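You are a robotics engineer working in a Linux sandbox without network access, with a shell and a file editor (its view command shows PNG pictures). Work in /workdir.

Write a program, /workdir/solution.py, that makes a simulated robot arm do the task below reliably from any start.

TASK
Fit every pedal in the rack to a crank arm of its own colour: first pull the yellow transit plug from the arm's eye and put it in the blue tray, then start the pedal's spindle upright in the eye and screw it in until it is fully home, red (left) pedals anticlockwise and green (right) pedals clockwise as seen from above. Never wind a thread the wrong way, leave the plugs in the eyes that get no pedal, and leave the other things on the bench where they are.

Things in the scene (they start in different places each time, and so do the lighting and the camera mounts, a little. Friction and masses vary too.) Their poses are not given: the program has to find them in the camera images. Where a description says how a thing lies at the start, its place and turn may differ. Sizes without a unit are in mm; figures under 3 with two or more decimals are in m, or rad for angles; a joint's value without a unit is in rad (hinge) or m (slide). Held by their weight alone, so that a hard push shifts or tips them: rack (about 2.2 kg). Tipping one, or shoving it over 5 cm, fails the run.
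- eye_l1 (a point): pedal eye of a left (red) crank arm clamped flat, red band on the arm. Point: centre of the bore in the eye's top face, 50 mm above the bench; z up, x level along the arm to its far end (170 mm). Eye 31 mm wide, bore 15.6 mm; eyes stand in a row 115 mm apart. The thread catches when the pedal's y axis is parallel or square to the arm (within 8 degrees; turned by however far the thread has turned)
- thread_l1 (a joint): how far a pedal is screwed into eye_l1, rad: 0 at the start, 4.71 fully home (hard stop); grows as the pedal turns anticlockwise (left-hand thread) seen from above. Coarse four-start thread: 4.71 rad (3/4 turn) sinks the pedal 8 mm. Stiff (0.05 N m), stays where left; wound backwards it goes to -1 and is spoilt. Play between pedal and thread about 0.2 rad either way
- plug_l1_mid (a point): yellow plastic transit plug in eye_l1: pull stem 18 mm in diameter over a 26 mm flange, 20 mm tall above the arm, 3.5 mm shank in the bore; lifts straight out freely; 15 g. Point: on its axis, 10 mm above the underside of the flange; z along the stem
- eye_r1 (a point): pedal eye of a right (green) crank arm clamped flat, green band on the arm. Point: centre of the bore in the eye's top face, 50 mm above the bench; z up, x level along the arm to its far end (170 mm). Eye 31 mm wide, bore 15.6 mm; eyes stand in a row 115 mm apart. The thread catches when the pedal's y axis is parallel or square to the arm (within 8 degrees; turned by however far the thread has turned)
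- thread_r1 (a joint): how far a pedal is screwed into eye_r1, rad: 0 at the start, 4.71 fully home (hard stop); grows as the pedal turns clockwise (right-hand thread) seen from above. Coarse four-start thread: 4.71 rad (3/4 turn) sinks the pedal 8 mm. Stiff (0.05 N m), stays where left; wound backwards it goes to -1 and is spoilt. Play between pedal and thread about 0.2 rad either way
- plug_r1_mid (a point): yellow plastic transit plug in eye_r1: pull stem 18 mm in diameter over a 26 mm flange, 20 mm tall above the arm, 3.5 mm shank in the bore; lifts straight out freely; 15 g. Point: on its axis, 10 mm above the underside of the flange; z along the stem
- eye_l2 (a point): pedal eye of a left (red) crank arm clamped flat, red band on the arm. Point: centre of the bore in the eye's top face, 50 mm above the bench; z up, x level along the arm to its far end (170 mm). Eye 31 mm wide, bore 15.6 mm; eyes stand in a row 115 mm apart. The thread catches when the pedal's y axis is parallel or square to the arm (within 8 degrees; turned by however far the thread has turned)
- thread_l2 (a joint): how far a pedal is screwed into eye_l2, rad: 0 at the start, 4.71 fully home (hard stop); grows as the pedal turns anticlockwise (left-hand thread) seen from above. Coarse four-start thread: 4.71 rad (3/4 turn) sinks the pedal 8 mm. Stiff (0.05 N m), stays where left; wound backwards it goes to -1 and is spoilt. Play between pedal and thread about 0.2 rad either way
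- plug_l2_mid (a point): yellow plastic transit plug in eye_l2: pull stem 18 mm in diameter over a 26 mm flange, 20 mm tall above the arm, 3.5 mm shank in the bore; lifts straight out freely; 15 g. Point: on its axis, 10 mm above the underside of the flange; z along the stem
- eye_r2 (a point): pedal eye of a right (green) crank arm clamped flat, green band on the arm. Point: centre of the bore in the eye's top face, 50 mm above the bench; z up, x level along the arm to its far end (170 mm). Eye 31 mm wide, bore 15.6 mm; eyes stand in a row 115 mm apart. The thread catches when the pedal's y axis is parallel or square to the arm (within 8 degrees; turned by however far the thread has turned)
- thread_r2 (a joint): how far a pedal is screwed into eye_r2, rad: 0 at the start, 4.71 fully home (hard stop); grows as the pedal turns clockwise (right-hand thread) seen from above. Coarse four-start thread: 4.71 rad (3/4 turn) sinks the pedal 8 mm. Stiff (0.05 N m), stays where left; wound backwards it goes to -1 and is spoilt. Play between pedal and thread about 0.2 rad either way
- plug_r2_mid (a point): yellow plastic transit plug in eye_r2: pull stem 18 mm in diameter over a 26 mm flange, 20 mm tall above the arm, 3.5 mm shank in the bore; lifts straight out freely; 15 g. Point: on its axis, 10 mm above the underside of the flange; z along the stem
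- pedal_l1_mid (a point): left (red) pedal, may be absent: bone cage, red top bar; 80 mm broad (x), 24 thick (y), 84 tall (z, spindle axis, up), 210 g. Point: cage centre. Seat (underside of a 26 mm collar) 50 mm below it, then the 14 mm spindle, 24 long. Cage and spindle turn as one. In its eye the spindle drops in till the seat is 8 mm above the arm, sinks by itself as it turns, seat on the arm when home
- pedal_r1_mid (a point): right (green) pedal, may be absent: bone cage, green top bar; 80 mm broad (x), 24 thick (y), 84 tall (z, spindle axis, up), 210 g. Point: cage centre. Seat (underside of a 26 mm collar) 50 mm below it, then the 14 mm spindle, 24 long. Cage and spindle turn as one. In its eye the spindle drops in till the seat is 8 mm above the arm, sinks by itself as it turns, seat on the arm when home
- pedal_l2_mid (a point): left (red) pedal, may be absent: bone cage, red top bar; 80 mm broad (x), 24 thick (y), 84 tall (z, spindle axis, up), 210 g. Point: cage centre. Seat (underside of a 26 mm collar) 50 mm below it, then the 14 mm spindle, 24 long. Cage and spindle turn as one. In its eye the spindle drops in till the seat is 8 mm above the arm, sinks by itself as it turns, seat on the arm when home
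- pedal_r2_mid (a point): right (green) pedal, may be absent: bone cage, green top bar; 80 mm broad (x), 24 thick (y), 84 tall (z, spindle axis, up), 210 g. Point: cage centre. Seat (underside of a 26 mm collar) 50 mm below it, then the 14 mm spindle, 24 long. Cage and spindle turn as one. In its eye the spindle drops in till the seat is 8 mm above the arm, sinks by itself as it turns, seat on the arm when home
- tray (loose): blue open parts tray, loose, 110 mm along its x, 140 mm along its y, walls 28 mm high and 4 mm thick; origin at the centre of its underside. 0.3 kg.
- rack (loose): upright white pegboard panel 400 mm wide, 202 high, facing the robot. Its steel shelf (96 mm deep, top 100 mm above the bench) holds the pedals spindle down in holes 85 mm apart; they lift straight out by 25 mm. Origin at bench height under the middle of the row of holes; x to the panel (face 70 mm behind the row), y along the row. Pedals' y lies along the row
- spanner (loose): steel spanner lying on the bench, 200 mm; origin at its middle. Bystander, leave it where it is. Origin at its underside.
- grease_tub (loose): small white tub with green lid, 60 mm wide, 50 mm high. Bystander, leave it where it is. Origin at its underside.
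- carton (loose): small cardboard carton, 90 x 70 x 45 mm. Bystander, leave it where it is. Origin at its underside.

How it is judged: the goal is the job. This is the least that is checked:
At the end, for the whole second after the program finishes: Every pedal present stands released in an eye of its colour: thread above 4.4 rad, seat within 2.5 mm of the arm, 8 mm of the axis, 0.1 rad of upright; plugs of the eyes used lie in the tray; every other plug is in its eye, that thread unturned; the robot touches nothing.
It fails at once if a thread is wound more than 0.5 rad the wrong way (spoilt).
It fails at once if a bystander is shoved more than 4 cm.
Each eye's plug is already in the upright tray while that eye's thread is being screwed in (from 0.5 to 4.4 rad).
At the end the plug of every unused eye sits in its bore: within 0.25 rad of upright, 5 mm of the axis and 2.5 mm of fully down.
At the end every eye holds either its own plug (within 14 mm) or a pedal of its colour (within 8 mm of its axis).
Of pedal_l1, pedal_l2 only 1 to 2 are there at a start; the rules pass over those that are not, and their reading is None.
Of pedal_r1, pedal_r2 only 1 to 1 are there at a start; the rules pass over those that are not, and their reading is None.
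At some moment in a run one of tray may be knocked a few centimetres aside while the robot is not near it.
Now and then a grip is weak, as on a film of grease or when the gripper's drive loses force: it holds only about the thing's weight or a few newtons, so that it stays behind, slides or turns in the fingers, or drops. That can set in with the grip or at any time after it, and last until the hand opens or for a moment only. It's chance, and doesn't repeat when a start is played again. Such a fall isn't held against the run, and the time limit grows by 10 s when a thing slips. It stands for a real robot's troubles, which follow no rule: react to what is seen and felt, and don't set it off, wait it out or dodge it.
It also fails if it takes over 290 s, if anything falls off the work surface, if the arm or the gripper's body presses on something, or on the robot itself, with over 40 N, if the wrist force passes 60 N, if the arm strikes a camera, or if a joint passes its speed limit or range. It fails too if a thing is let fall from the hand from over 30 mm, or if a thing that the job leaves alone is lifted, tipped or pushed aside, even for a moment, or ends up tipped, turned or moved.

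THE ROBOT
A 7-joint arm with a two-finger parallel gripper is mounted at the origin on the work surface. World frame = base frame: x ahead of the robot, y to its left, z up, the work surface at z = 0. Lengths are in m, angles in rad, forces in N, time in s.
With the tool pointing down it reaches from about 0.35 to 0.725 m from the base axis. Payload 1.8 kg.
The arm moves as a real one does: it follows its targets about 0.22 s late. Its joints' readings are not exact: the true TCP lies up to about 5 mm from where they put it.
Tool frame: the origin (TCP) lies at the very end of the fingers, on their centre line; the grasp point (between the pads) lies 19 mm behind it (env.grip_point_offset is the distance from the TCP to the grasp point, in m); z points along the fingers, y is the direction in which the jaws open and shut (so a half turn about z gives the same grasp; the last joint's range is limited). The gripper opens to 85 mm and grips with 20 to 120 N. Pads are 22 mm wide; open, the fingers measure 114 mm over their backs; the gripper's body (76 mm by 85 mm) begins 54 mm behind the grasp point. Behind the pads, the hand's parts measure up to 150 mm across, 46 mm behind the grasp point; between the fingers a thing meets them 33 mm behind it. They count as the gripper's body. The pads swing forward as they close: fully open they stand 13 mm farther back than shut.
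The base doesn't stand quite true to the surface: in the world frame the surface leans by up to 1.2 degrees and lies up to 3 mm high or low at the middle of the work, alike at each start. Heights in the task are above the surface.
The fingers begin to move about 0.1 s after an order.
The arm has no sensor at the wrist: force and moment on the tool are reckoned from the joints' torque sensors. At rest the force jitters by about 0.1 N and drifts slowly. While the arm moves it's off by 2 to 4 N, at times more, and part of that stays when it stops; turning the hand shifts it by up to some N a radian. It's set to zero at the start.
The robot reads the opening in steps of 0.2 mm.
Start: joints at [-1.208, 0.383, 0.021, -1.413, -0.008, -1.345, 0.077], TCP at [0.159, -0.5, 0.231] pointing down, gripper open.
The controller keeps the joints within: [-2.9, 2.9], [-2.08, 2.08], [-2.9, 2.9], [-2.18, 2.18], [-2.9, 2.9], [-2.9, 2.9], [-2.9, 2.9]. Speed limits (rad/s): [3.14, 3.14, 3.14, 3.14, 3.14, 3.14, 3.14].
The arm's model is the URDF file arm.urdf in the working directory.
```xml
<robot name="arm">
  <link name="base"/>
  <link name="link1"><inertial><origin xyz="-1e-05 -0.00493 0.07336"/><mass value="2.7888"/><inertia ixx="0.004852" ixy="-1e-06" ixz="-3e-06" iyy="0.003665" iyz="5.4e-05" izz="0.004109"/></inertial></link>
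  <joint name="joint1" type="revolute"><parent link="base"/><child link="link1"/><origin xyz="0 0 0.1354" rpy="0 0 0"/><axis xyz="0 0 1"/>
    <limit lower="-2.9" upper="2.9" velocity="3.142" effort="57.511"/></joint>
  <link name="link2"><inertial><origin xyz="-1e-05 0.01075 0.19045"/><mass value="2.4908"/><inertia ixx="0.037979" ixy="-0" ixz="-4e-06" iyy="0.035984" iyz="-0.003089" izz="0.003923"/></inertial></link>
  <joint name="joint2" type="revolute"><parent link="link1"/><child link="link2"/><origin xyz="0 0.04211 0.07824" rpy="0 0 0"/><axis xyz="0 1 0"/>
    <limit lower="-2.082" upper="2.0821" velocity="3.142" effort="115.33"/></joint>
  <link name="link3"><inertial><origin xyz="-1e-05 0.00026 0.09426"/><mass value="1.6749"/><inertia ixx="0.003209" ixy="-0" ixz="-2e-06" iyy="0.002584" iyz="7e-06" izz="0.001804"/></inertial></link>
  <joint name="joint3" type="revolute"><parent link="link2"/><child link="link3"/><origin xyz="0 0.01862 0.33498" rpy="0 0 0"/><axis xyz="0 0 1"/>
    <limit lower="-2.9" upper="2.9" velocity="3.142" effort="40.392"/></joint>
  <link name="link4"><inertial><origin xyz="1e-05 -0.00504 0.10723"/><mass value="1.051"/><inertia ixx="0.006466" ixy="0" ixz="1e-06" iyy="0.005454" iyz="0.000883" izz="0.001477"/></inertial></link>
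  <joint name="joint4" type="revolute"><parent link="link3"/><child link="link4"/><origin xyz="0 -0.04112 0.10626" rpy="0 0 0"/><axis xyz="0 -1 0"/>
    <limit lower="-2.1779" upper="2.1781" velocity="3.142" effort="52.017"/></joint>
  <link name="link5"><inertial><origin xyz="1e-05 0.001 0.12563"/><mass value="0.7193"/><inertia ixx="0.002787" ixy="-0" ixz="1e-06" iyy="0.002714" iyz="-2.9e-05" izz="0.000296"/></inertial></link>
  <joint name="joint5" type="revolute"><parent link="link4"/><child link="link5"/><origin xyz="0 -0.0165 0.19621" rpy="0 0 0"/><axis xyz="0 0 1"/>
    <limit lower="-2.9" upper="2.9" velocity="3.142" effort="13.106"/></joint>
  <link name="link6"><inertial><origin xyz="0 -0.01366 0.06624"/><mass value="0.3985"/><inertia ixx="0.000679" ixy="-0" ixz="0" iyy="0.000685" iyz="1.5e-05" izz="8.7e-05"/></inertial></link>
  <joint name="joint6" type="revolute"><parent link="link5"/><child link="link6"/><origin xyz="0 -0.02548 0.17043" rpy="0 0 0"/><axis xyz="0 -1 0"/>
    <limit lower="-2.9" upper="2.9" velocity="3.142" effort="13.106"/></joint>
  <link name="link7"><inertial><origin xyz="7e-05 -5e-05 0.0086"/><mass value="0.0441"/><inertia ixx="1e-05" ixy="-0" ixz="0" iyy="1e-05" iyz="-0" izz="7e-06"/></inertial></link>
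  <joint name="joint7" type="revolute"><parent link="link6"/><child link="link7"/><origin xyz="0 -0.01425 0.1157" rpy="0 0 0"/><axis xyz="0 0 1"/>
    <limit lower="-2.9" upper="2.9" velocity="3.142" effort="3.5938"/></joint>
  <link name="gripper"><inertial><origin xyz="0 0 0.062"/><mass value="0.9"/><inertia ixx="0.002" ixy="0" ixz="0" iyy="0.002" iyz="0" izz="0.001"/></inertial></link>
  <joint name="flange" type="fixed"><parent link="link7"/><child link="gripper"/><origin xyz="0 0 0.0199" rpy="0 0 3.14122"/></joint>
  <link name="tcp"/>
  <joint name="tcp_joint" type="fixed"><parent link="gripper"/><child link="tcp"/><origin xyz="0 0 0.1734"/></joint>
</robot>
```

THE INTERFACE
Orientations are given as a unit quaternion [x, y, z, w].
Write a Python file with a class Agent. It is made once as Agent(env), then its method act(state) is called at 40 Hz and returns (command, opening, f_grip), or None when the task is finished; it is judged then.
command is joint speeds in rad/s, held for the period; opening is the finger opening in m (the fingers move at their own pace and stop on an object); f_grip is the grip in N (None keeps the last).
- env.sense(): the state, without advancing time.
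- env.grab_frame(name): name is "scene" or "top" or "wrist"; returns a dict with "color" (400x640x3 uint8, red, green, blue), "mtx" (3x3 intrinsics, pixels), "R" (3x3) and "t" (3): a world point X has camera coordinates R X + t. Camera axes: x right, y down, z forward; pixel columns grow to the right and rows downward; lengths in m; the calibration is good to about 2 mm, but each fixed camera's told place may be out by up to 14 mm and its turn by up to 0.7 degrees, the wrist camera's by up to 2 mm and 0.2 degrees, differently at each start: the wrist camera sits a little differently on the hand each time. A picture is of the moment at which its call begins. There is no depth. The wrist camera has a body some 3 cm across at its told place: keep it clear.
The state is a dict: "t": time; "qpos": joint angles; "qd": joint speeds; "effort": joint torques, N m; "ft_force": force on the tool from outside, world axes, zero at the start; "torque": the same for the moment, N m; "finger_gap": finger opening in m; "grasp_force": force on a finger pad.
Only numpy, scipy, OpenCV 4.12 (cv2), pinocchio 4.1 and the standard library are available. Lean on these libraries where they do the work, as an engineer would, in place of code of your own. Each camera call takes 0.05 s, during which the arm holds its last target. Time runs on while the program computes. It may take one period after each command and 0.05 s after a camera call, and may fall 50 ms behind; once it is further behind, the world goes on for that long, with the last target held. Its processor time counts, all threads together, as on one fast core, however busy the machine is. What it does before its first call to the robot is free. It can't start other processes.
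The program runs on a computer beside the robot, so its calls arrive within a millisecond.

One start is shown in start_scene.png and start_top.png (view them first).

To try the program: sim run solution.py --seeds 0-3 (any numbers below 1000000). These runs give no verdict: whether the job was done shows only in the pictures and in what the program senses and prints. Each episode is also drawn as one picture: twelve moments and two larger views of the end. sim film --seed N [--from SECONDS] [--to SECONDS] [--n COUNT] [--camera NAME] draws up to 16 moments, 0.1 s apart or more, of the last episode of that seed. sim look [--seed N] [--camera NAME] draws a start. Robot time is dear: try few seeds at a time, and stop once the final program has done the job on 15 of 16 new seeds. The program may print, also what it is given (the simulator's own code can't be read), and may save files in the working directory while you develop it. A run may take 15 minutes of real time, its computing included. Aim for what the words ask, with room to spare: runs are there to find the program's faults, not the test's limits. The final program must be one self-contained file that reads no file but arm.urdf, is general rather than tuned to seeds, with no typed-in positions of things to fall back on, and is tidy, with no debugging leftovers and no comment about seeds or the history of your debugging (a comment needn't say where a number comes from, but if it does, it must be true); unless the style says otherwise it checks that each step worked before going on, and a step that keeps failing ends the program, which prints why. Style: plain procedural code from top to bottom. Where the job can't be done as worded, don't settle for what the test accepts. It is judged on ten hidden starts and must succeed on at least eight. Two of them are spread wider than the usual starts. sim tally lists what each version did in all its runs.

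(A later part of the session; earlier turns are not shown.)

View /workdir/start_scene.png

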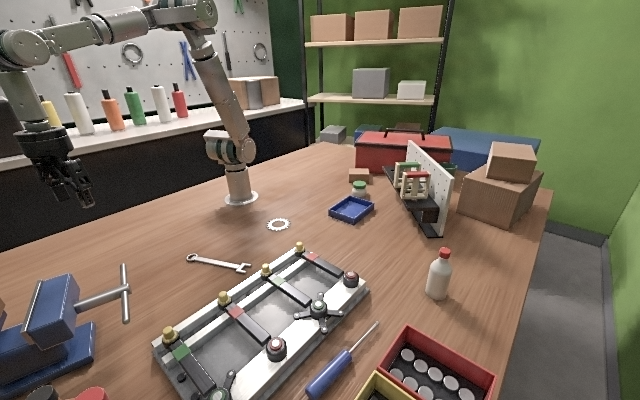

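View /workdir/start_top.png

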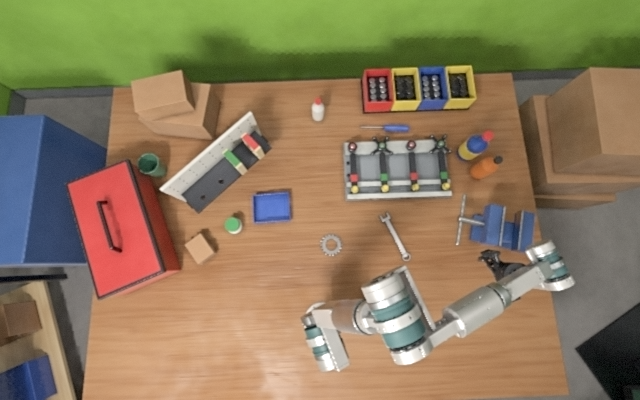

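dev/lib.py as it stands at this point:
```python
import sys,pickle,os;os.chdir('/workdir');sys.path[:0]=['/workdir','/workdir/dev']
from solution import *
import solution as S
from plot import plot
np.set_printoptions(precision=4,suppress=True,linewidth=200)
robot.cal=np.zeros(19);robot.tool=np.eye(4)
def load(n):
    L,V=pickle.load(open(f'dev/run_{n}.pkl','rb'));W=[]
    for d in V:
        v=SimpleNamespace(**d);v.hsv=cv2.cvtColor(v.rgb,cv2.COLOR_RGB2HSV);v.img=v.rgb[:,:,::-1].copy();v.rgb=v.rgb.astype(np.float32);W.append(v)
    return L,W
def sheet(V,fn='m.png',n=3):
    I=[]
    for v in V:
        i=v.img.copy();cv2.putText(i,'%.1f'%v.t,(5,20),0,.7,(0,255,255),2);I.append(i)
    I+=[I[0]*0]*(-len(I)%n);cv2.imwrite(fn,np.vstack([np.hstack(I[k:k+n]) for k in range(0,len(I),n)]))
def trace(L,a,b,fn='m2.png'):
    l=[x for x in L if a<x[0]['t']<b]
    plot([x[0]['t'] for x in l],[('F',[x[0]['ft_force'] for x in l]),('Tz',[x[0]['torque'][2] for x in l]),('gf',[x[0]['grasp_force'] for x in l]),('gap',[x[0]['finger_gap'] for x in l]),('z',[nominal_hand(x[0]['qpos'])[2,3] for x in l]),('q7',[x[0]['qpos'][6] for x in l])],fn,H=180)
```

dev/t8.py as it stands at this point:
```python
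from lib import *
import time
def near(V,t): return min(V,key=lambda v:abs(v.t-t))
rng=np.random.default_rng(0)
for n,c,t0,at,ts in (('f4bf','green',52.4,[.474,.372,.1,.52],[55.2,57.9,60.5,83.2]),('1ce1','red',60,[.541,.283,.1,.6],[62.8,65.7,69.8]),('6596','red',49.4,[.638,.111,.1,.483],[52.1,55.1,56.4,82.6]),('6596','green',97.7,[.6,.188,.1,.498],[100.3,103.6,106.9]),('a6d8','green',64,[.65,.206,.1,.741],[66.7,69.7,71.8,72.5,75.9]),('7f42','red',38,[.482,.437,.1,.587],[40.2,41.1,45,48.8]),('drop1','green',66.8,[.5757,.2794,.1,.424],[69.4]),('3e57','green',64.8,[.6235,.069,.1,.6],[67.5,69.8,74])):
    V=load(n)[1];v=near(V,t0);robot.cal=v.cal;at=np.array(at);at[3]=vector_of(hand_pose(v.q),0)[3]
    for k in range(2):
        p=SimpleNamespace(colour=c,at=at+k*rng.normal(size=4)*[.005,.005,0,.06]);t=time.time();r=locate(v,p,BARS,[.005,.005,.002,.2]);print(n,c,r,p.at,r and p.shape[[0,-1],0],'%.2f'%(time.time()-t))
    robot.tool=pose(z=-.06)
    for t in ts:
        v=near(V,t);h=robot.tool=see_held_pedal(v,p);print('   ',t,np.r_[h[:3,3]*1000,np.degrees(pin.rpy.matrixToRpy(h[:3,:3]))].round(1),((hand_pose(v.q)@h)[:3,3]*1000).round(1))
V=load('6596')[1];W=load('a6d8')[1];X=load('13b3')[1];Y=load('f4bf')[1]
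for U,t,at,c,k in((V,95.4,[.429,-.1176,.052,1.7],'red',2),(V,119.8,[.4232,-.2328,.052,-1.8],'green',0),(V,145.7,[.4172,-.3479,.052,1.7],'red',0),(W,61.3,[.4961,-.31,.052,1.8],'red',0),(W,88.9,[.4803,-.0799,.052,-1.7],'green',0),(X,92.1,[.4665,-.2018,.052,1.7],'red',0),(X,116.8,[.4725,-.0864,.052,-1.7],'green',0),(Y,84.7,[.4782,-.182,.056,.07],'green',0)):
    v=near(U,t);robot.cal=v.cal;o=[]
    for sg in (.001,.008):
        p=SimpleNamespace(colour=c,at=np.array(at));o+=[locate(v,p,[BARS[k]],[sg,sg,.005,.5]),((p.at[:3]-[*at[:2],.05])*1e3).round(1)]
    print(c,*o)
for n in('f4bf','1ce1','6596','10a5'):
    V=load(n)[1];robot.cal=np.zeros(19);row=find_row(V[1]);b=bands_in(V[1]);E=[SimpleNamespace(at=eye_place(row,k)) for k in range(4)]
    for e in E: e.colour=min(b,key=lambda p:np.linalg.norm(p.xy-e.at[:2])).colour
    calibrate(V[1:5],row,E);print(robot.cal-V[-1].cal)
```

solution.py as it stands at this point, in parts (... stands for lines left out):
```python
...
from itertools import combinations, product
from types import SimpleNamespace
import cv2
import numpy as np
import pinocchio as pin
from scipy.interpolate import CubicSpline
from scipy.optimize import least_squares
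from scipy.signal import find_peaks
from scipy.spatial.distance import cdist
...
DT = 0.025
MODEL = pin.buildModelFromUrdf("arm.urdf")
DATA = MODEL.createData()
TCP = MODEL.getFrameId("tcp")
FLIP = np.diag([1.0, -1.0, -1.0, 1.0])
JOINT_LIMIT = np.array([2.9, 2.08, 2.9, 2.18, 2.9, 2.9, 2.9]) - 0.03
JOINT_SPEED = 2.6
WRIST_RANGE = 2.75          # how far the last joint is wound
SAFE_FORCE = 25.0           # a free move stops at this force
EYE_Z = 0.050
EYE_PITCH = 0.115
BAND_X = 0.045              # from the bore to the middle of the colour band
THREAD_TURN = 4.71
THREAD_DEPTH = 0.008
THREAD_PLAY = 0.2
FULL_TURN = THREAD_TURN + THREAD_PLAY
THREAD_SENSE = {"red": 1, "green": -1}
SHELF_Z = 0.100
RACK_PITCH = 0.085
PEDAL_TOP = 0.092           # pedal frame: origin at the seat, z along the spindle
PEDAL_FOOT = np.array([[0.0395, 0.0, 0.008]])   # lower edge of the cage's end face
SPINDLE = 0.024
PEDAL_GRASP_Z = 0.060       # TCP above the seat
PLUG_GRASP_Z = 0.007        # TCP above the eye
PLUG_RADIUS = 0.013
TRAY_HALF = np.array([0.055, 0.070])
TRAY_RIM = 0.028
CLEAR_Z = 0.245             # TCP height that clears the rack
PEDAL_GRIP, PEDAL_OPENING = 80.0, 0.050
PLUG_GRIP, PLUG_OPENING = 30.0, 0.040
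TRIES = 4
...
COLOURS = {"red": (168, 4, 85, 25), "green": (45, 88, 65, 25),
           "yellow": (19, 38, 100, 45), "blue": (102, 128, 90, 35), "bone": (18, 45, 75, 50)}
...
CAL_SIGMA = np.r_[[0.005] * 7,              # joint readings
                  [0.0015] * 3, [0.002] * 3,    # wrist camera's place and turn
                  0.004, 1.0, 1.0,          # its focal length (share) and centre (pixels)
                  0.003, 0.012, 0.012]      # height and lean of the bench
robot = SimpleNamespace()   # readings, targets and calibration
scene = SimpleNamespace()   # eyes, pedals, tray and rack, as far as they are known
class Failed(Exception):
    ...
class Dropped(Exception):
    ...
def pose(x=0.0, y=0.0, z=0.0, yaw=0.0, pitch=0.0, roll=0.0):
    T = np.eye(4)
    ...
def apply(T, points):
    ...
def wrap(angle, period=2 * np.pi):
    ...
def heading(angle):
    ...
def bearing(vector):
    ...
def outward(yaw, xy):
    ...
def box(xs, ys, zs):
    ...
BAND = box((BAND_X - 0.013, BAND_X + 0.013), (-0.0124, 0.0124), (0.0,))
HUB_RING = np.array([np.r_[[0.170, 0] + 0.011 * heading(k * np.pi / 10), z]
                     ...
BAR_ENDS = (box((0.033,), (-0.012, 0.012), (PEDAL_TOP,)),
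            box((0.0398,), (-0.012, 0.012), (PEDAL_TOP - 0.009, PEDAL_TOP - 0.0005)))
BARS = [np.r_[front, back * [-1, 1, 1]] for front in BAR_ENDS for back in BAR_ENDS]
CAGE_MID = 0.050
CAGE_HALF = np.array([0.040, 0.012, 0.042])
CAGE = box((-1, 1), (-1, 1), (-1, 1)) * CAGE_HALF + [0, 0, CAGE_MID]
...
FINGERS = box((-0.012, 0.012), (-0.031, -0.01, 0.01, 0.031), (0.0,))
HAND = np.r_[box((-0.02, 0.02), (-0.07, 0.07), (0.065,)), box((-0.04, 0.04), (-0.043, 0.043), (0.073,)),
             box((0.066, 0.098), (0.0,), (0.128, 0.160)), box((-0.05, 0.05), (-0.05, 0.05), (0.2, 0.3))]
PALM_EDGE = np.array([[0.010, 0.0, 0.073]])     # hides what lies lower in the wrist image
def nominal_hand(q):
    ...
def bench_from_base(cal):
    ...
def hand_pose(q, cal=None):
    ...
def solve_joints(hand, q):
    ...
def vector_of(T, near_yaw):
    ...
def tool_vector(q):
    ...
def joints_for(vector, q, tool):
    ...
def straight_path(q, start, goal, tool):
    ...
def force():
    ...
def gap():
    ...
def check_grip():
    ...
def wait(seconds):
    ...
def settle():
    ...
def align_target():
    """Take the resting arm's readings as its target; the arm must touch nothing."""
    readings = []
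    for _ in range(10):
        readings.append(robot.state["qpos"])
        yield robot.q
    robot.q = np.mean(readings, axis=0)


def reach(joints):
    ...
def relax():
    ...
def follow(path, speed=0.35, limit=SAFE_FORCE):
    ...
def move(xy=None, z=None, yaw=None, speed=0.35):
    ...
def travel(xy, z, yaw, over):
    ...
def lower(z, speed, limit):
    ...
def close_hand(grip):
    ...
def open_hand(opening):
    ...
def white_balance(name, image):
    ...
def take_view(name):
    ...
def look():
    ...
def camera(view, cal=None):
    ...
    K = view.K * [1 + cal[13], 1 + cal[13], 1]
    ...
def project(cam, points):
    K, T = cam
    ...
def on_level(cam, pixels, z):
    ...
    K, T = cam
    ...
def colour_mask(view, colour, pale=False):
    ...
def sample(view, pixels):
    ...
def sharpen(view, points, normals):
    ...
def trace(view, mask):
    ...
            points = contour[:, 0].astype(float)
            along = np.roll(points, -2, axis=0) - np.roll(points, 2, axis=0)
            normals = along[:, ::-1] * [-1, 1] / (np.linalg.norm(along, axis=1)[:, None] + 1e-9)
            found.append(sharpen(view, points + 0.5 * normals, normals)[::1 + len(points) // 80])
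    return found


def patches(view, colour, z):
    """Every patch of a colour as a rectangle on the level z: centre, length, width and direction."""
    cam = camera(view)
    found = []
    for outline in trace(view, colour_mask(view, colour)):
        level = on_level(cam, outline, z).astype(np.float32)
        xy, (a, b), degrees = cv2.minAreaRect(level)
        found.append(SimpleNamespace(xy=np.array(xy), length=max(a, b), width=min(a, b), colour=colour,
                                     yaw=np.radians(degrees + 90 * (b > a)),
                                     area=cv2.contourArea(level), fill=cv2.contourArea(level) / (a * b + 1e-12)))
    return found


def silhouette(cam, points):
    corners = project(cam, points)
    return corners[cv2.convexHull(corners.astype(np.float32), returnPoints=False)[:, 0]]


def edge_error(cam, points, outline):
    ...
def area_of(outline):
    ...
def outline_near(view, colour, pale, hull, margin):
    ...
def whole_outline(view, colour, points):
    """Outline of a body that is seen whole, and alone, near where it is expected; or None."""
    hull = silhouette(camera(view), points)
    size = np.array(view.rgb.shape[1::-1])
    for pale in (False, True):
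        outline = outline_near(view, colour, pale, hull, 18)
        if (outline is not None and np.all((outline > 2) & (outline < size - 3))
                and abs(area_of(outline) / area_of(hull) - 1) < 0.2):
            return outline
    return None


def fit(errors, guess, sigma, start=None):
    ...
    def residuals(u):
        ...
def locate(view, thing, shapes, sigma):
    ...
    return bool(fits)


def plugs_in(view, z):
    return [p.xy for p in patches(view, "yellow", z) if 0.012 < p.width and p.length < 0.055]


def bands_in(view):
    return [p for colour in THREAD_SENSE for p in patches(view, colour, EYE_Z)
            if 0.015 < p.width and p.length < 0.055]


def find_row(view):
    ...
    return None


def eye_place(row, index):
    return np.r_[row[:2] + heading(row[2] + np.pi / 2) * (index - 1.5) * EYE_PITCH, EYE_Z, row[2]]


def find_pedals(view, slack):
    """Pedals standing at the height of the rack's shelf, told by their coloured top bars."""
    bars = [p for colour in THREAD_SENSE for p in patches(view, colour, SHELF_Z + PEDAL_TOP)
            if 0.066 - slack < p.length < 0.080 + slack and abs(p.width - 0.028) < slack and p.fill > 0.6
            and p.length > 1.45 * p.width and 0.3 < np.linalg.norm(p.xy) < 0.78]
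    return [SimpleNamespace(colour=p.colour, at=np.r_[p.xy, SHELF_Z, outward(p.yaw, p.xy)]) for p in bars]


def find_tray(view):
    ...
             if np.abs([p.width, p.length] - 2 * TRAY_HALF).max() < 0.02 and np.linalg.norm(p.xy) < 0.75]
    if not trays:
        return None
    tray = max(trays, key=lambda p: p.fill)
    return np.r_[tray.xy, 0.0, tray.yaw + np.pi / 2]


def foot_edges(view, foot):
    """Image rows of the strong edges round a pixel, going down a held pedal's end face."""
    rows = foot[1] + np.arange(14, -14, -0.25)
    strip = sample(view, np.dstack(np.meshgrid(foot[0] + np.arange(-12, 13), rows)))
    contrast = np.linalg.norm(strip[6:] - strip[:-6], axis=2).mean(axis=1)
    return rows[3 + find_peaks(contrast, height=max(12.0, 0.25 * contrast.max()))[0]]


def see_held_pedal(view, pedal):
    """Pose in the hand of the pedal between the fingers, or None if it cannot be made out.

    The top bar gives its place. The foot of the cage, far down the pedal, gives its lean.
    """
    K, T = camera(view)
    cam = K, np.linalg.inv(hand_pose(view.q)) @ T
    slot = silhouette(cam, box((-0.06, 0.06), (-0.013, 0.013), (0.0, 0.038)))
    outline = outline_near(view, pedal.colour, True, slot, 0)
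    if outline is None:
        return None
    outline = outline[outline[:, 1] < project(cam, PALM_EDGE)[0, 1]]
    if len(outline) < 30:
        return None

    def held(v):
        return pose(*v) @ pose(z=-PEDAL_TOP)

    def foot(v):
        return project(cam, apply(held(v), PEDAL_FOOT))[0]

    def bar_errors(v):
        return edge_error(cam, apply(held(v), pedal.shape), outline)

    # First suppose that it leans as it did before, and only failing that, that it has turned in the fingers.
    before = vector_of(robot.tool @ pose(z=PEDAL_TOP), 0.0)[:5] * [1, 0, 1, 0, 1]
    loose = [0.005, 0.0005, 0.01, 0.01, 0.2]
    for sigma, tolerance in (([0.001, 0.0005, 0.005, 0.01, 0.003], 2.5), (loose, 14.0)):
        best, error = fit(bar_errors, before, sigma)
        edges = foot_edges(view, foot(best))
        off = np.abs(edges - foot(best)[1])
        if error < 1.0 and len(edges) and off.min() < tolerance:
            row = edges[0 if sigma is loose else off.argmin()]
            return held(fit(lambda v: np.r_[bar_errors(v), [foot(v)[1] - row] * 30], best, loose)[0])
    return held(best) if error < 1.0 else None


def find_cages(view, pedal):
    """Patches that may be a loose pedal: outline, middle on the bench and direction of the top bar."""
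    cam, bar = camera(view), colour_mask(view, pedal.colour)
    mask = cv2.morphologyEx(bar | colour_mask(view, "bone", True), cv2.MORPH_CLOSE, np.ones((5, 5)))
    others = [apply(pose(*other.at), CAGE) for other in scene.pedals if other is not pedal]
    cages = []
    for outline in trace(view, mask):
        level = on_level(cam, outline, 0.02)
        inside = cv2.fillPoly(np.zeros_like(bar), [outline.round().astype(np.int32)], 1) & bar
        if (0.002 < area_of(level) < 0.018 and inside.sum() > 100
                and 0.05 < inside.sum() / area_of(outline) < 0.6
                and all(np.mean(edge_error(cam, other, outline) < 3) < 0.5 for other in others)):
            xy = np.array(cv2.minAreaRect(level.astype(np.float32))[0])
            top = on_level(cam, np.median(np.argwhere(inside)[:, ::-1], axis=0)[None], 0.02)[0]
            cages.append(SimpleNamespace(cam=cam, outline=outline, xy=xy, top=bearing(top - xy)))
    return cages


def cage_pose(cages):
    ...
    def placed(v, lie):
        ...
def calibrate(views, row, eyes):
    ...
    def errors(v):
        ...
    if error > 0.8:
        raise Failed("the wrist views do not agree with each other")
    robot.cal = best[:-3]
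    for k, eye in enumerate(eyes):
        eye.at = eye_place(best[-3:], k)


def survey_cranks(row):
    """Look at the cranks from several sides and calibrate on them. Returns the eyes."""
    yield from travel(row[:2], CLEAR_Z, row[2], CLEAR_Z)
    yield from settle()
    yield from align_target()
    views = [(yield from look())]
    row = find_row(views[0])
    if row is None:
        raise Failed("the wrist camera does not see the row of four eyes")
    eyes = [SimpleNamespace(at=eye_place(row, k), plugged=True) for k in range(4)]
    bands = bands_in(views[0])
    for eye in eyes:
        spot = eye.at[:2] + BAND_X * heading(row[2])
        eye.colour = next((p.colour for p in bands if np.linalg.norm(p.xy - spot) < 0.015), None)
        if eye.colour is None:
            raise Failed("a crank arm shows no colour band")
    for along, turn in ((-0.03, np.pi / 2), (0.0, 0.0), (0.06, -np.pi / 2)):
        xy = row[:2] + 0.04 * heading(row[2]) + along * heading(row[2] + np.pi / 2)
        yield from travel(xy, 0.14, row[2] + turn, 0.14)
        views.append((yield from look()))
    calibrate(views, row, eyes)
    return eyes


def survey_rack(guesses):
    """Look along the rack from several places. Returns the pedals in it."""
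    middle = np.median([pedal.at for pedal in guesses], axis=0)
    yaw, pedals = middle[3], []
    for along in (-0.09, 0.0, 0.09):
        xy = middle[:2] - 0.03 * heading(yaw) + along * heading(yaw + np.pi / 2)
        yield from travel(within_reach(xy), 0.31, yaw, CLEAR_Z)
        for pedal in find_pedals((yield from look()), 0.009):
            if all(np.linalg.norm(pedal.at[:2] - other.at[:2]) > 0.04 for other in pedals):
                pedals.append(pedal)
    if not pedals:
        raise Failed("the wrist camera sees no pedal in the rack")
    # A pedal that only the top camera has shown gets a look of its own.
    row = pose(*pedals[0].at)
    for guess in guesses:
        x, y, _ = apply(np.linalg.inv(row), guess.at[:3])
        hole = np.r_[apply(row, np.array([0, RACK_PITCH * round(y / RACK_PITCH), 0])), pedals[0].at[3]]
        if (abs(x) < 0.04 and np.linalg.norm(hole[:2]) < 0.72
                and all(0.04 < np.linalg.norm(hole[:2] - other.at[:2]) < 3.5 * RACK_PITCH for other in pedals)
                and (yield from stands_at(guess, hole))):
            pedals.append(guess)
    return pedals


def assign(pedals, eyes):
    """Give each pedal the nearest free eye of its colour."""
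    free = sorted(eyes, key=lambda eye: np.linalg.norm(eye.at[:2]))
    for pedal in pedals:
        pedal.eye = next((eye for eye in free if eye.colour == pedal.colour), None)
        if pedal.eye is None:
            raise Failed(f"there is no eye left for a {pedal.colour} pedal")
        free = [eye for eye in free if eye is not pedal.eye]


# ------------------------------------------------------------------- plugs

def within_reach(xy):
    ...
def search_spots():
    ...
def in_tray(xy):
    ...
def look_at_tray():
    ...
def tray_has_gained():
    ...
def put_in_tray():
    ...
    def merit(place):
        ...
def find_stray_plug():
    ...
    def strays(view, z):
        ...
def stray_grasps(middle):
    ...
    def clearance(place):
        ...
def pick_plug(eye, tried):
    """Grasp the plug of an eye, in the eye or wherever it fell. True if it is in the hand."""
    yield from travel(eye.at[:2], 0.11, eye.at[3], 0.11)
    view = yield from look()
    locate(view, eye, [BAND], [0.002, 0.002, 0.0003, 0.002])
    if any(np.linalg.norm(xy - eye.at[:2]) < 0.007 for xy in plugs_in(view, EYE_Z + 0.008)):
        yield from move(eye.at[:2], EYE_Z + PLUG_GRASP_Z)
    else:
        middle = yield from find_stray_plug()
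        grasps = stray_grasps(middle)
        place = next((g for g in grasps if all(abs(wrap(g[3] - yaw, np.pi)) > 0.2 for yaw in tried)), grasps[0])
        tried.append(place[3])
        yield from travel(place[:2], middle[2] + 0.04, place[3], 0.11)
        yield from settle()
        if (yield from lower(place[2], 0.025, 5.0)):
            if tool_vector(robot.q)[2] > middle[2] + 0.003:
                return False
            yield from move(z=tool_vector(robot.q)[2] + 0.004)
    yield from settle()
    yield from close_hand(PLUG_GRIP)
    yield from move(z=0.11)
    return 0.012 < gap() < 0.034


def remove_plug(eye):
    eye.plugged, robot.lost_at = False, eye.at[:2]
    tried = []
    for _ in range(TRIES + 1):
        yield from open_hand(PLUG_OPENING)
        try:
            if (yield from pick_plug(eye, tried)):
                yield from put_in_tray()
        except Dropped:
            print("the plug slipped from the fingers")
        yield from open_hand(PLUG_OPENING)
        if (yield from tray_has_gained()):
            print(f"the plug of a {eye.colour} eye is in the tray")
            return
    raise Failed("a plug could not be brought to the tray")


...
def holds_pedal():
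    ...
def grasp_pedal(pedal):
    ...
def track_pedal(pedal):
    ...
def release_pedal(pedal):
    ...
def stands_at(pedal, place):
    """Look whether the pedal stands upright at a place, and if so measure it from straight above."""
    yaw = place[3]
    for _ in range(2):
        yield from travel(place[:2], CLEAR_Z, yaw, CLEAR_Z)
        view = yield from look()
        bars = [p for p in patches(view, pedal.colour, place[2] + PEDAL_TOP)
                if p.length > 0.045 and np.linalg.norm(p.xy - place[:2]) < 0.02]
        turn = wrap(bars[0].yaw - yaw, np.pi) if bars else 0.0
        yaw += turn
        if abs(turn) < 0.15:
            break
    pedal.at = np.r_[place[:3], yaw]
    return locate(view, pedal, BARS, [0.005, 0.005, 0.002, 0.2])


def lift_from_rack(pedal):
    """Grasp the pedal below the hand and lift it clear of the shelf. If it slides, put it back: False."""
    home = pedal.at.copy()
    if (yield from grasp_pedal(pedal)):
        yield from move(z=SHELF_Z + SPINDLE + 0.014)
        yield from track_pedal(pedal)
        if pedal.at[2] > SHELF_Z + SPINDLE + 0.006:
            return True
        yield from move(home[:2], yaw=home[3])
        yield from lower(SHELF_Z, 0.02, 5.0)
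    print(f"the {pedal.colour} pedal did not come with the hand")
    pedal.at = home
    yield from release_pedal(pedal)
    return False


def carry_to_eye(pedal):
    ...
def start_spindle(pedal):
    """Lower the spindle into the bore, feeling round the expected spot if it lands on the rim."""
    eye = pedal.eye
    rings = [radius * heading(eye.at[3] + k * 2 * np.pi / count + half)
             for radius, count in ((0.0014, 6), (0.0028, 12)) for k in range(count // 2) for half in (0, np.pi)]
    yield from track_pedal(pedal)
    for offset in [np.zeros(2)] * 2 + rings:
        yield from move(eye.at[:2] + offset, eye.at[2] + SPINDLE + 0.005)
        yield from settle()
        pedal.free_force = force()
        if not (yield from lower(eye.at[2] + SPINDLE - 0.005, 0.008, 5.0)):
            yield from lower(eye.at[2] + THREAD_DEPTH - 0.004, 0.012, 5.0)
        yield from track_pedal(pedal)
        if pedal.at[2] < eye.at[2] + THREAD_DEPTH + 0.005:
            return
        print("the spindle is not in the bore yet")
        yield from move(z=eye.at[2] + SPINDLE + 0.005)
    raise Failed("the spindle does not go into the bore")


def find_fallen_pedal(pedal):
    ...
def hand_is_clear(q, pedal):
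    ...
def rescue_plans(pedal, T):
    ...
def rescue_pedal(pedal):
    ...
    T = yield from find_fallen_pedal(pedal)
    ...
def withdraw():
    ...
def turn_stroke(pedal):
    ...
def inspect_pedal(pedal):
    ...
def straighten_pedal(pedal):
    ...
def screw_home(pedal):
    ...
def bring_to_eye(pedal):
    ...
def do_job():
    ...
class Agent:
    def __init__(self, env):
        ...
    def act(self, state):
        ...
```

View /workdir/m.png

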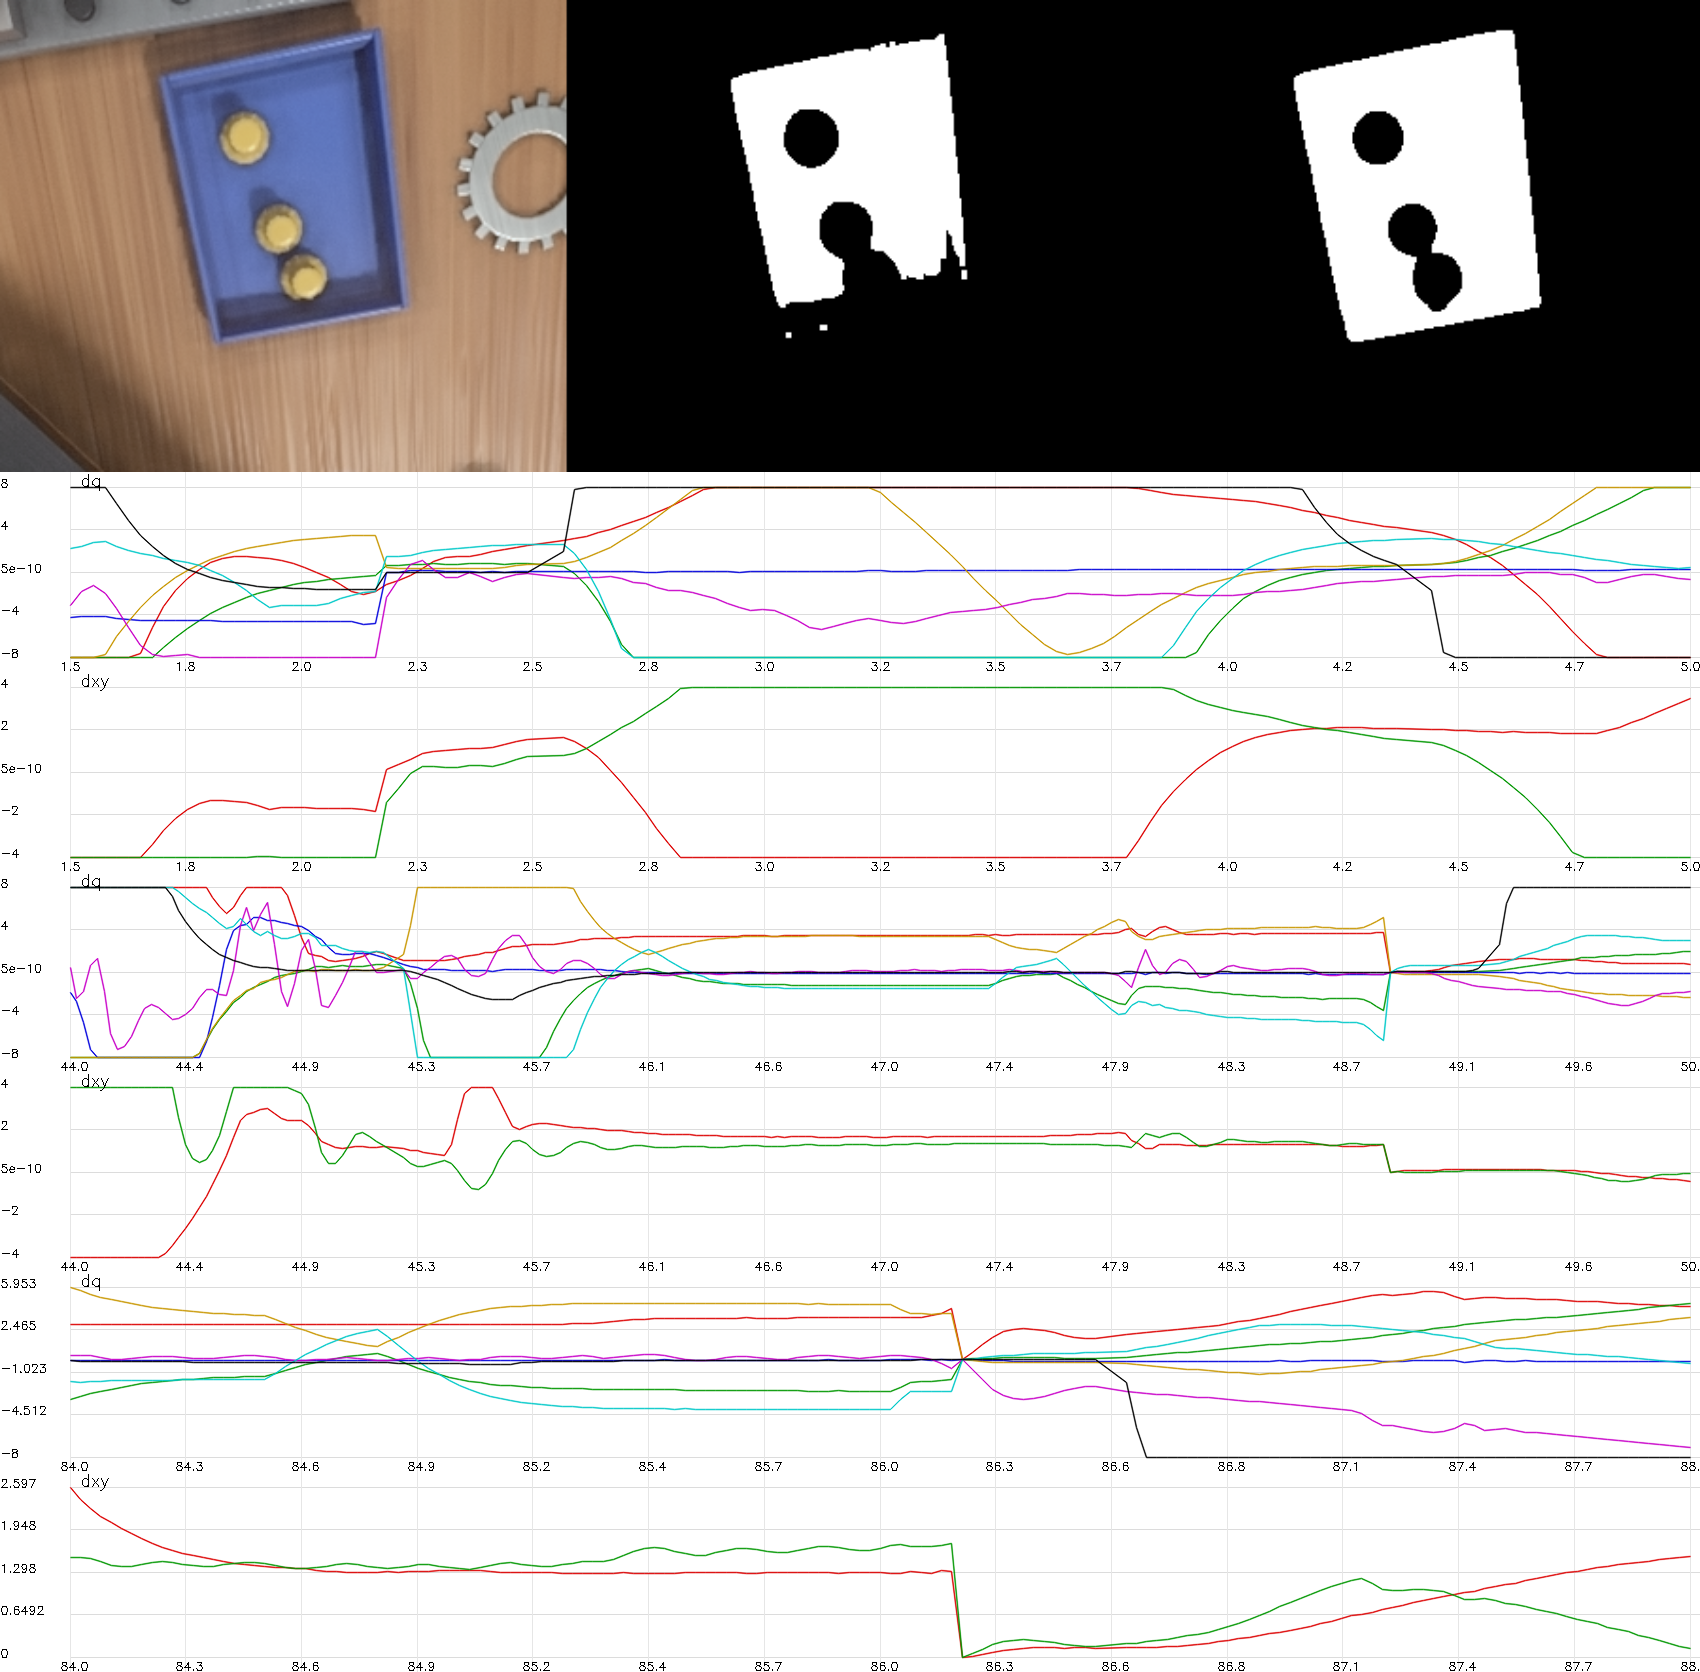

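```bash
cd /workdir; python3 - <<'E'
exec(open('/workdir/dev/ed.py').read())
rep('''    readings = []
    for _ in range(10):''','''    yield from wait(0.9)
    readings = []
    for _ in range(10):''')
between("def patches(","def silhouette",'''def in_frame(view, outline):
    return np.all((outline > 2) & (outline < np.array(view.rgb.shape[1::-1]) - 3))


def patches(view, colour, z, pale=False):
    """Every whole patch of a colour as a rectangle on the level z: centre, length, width and direction."""
    cam = camera(view)
    found = []
    for outline in trace(view, colour_mask(view, colour, pale)):
        level = on_level(cam, outline, z).astype(np.float32)
        xy, (a, b), degrees = cv2.minAreaRect(level)
        if in_frame(view, outline) and a * b > 0:
            found.append(SimpleNamespace(xy=np.array(xy), length=max(a, b), width=min(a, b), colour=colour,
                                         yaw=np.radians(degrees + 90 * (b > a)),
                                         area=area_of(level), fill=area_of(level) / (a * b)))
    return found


''')
rep('''    size = np.array(view.rgb.shape[1::-1])
''','')
rep('''        if (outline is not None and np.all((outline > 2) & (outline < size - 3))
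                and abs(area_of(outline) / area_of(hull) - 1) < 0.2):''','''        if outline is not None and in_frame(view, outline) and abs(area_of(outline) / area_of(hull) - 1) < 0.2:''')
between("def bands_in","        rows = []",'''def bands_in(view, pale):
    return [p.xy for colour in THREAD_SENSE for p in patches(view, colour, EYE_Z, pale)
            if 0.015 < p.width and p.length < 0.055]


def find_row(view):
    """Middle of the row of eyes and the direction of the arms, from four plugs or four bands; or None."""
    for marks, offset in ((plugs_in(view, EYE_Z + 0.008), 0.0),
                          (bands_in(view, False), BAND_X), (bands_in(view, True), BAND_X)):
''')
between("def find_pedals","def foot_edges",'''def find_pedals(view, slack, pale=False):
    """What may be pedals standing at the height of the rack's shelf, told by their coloured top bars."""
    bars = [p for colour in THREAD_SENSE for p in patches(view, colour, SHELF_Z + PEDAL_TOP, pale)
            if 0.066 - slack < p.length < 0.080 + slack and abs(p.width - 0.028) < slack and p.fill > 0.6
            and p.length > 1.45 * p.width and 0.3 < np.linalg.norm(p.xy) < 0.78]
    return [SimpleNamespace(colour=p.colour, at=np.r_[p.xy, SHELF_Z, outward(p.yaw, p.xy)]) for p in bars]


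def find_tray(view):
    trays = [p for pale in (False, True) for p in patches(view, "blue", TRAY_RIM, pale)
             if np.abs([p.width, p.length] - 2 * TRAY_HALF).max() < 0.02 and np.linalg.norm(p.xy) < 0.75]
    if not trays:
        return None
    tray = max(trays, key=lambda p: p.fill - 10 * np.abs([p.width, p.length] - 2 * TRAY_HALF).max())
    return np.r_[tray.xy, 0.0, tray.yaw + np.pi / 2]


''')
between("    # First suppose that it leans","def find_cages",'''    # It is taken to lean as it did before, unless its foot is found elsewhere.
    before = vector_of(robot.tool @ pose(z=PEDAL_TOP), 0.0)[:5]
    tight, loose = [0.001, 0.0007, 0.005, 0.01, 0.003], [0.005, 0.0007, 0.01, 0.01, 0.2]
    best, error = fit(bar_errors, before, tight)
    edges = foot_edges(view, foot(best))
    if len(edges) and error < 3.0:
        off = np.abs(edges - foot(best)[1])
        row = edges[off.argmin() if off.min() < 2.5 else 0]
        best, _ = fit(lambda v: np.r_[bar_errors(v), [foot(v)[1] - row] * 30], best, loose)
    else:
        best, error = fit(bar_errors, before, loose)
        if error > 0.5:
            return None
    return held(best * [1, 0, 1, 0, 1])   # the pads keep it centred and square


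''')
between("def survey_cranks","def assign",'''def survey_cranks(row):
    """Look at the cranks from several sides and heights, and calibrate on them. Returns the eyes."""
    yield from travel(row[:2], CLEAR_Z, row[2], CLEAR_Z)
    views = [(yield from look())]
    row = find_row(views[0])
    if row is None:
        raise Failed("the wrist camera does not see the row of four eyes")
    eyes = [SimpleNamespace(at=eye_place(row, k), plugged=True) for k in range(4)]

    def redness(eye):
        spots = box(BAND_X + np.linspace(-0.006, 0.006, 3), np.linspace(-0.006, 0.006, 3), (0.0,))
        red, green, _ = sample(views[0], project(camera(views[0]), apply(pose(*eye.at), spots))[None]).mean(axis=(0, 1))
        return red - green

    for eye, colour in zip(sorted(eyes, key=redness), ("green", "green", "red", "red")):
        eye.colour = colour

    quarter = np.pi / 2
    for ahead, along, z, turn in ((0.05, -0.02, 0.20, quarter), (0.01, -0.05, 0.11, quarter), (0.02, 0.0, 0.11, 0.0),
                                  (0.01, 0.06, 0.11, -quarter), (0.05, 0.06, 0.20, -quarter)):
        yield from travel(apply(pose(*row[:2], 0, row[2]), np.array([ahead, along, 0])), z, row[2] + turn, 0.0)
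        views.append((yield from look()))
    calibrate(views, row, eyes)
    yield from align_target()
    return eyes


def survey_rack(guesses):
    """Look along the rack, then from straight above at all that may be a pedal. Returns the pedals."""
    middle = np.median([guess.at for guess in guesses], axis=0)
    yaw, seen, pedals, tried = middle[3], [], [], []
    for along in (-0.09, 0.0, 0.09):
        xy = middle[:2] - 0.03 * heading(yaw) + along * heading(yaw + np.pi / 2)
        yield from travel(within_reach(xy), 0.31, yaw, CLEAR_Z)
        view = yield from look()
        seen += find_pedals(view, 0.009) + find_pedals(view, 0.009, pale=True)
    seen.sort(key=lambda guess: -sum(np.linalg.norm(guess.at[:2] - other.at[:2]) < 0.01 for other in seen))
    for guess in seen + guesses:
        place = guess.at
        if pedals:
            # The first pedal found fixes the row of holes that the others must stand in.
            row = pose(*pedals[0].at)
            x, y, _ = apply(np.linalg.inv(row), place[:3])
            if abs(x) > 0.04 or abs(y) > 3.5 * RACK_PITCH:
                continue
            place = np.r_[apply(row, np.array([0, RACK_PITCH * round(y / RACK_PITCH), 0])), pedals[0].at[3]]
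        if np.linalg.norm(place[:2]) < 0.725 and all(np.linalg.norm(place[:2] - xy) > 0.04 for xy in tried):
            tried.append(place[:2])
            if (yield from stands_at(guess, place)):
                pedals.append(guess)
    if {pedal.colour for pedal in pedals} != set(THREAD_SENSE):
        raise Failed("the rack does not show a pedal of each colour")
    return pedals


''')
rep('''        bars = [p for p in patches(view, pedal.colour, place[2] + PEDAL_TOP)
                if p.length > 0.045 and np''','''        bars = [p for p in patches(view, pedal.colour, place[2] + PEDAL_TOP)
                if p.length > 0.045 and p.fill > 0.75 and np''')
rep('''    yield from track_pedal(pedal)
    for offset in''','''    yield from track_pedal(pedal)
    yield from move(eye.at[:2], eye.at[2] + SPINDLE + 0.008)
    yield from align_target()
    for offset in''')
rep('''    if any(np.linalg.norm(xy - eye.at[:2]) < 0.007 for xy in plugs_in(view, EYE_Z + 0.008)):
''','''    if eye.plugged or any(np.linalg.norm(xy - eye.at[:2]) < 0.007 for xy in plugs_in(view, EYE_Z + 0.008)):
        eye.plugged = False
''')
rep('''    eye.plugged, robot.lost_at = False, eye.at[:2]
    tried = []
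''','''    robot.lost_at, tried = eye.at[:2], []
''')
save()
E
sed -i "s/^for n in('f4bf','1ce1','6596','10a5'):/for n in():/; s/^for n,c,t0,at,ts in (('f4bf','green',52.4,\[.474,.372,.1,.52\],\[55.2,57.9,60.5,83.2\])/for n,c,t0,at,ts in (('a9f6','green',64.7,[.504,.277,.1,.52],[67.4,69.8,72.4,86.6]),('f4bf','green',52.2,[.474,.372,.1,.52],[55.1,58.2,61.4,70.5,80.2])/" dev/t8.py; python3 dev/t8.py | head -20
cat > dev/t15.py <<'E'
from lib import *
import glob
for f in sorted(glob.glob('dev/run_????.pkl')):
    V=load(f[8:12])[1];robot.cal=np.zeros(19);t=V[0];print(f[8:12],find_row(t),find_row(V[1]),find_tray(t),[(p.colour[0],p.at[[0,1,3]].round(2)) for p in find_pedals(t,.016)])
V=load('458e')[1];robot.cal=V[-1].cal;print([find_tray(v) for v in V[-4:]])
E
python3 dev/t15.py
```

```text
a9f6 green True [0.5043 0.2768 0.1009 0.554 ] [ 0.033 -0.033] 0.05
a9f6 green True [0.5043 0.2768 0.1009 0.554 ] [ 0.033 -0.033] 0.06
    67.4 [ -1.8   0.  -65.8  -0.   -0.9   0. ] [502.2 279.1 130.9]
    69.8 [ -1.2   0.  -62.9  -0.   -0.6   0. ] [445.2  -8.  126.1]
    72.4 [ -1.    0.  -62.4  -0.   -0.6   0. ] [446.1  -8.7  72. ]
    86.6 [ -1.9   0.  -63.3  -0.   -0.3   0. ] [459.6 -10.4  54.7]
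f4bf green True [0.4761 0.3712 0.1005 0.615 ] [ 0.033 -0.033] 0.07
f4bf green True [0.4761 0.3712 0.1004 0.6149] [ 0.033 -0.033] 0.11
    55.1 [ -1.1   0.  -60.4   0.    0.    0. ] [474.7 373.4 137. ]
    58.2 [ -1.6   0.  -62.7  -0.   -0.3   0. ] [ 478.5 -182.2  122.5]
    61.4 [ -1.7   0.  -63.2  -0.   -0.3   0. ] [ 479.7 -182.3   65.4]
    70.5 [ -1.7   0.  -63.   -0.   -0.3   0. ] [ 478.9 -181.5   55.7]
    80.2 [ -2.9   0.  -65.   -0.   -0.6   0. ] [ 476.8 -178.3   49.6]
1ce1 red True [0.5415 0.283  0.1002 0.7021] [ 0.033 -0.033] 0.06
1ce1 red True [0.5415 0.2831 0.1003 0.702 ] [ 0.033 -0.033] 0.06
    62.8 [  0.1   0.  -61.7  -0.   -0.6   0. ] [541.2 284.2 135.3]
    65.7 [  0.1   0.  -61.6  -0.   -0.6   0. ] [ 501.3 -363.4  125.4]
    69.8 [  0.    0.  -61.7  -0.   -0.6   0. ] [ 501.  -364.2   56.6]
6596 red True [0.6401 0.1134 0.0995 0.4827] [ 0.033  -0.0398] 0.06
6596 red True [0.6401 0.1134 0.0995 0.4826] [ 0.033  -0.0398] 0.06
10a5 [ 0.4962 -0.2732 -0.0259] [ 0.5091 -0.2727 -0.0239] [0.4487 0.0855 0.     2.9032] [('r', array([0.52, 0.33, 0.36])), ('r', array([0.58, 0.18, 0.43])), ('g', array([0.62, 0.1 , 0.32]))]
13b3 [ 0.4477 -0.2561 -0.0438] [ 0.4623 -0.2594 -0.0454] [0.4279 0.0878 0.     3.0062] [('r', array([0.49, 0.21, 0.71])), ('g', array([0.54, 0.15, 0.69]))]
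1ce1 [ 0.4982 -0.1933 -0.0275] [ 0.5054 -0.1916 -0.0308] [0.4184 0.1772 0.     3.106 ] [('r', array([0.49, 0.34, 0.68])), ('r', array([0.54, 0.28, 0.7 ])), ('g', array([0.59, 0.21, 0.68]))]
3e57 [ 0.4633 -0.2617 -0.0101] [ 0.4688 -0.2546 -0.0054] [0.4205 0.0645 0.     3.2288] [('r', array([0.57, 0.14, 0.6 ])), ('g', array([0.62, 0.07, 0.61]))]
458e [ 0.439  -0.285   0.0415] [ 0.4334 -0.2899  0.0495] [0.4827 0.0385 0.     3.2184] [('r', array([0.54, 0.21, 0.65])), ('r', array([0.64, 0.08, 0.66])), ('g', array([0.49, 0.28, 0.63]))]
6596 [ 0.4242 -0.2919 -0.0535] [ 0.4174 -0.2911 -0.0534] [0.4707 0.0348 0.     2.8628] [('r', array([0.54, 0.34, 0.48])), ('r', array([0.65, 0.11, 0.26])), ('g', array([0.61, 0.19, 0.31]))]
6a48 [ 0.4665 -0.2509 -0.0518] [ 0.4739 -0.2543 -0.044 ] [0.4268 0.134  0.     3.3539] [('r', array([0.62, 0.12, 0.38])), ('g', array([0.6 , 0.19, 0.36]))]
7f42 [ 0.5077 -0.3053 -0.0709] [ 0.5062 -0.3061 -0.057 ] [0.4252 0.0307 0.     3.0103] [('r', array([0.49, 0.43, 0.5 ])), ('g', array([0.54, 0.36, 0.54]))]
a6d8 [ 0.4716 -0.2298  0.0782] [ 0.4918 -0.2508  0.0723] [0.4195 0.1456 0.     3.3307] [('r', array([0.53, 0.34, 0.59]))]
a9f6 [ 0.4307 -0.1838 -0.0656] [ 0.4475 -0.1852 -0.0582] [0.3705 0.2039 0.     3.2689] [('r', array([0.45, 0.35, 0.71])), ('g', array([0.49, 0.27, 0.64]))]
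b546 [ 0.5167 -0.211  -0.026 ] [ 0.509  -0.2222 -0.025 ] [0.4206 0.1341 0.     3.401 ] [('r', array([0.53, 0.3 , 0.1 ])), ('g', array([0.52, 0.38, 0.1 ]))]
c930 [ 0.5101 -0.2749 -0.0538] [ 0.5189 -0.2882 -0.0427] [0.4426 0.0973 0.     3.2006] [('r', array([0.58, 0.17, 0.38])), ('g', array([0.51, 0.31, 0.6 ]))]
f4bf [ 0.4718 -0.1334  0.0367] [ 0.4754 -0.1257  0.0495] [0.4454 0.1973 0.     3.1524] [('r', array([0.59, 0.22, 0.55])), ('g', array([0.49, 0.36, 0.84]))]
fa5d [ 0.4492 -0.2348  0.0164] [ 0.4521 -0.2207  0.0184] [0.4626 0.1497 0.     3.3522] [('r', array([0.54, 0.34, 0.37])), ('r', array([0.65, 0.11, 0.36])), ('g', array([0.58, 0.27, 0.44]))]
[array([0.4729, 0.0384, 0.    , 3.2298]), array([0.4447, 0.0088, 0.    , 3.232 ]), array([0.4447, 0.0084, 0.    , 3.2299]), array([0.4448, 0.0085, 0.    , 3.2311])]
```

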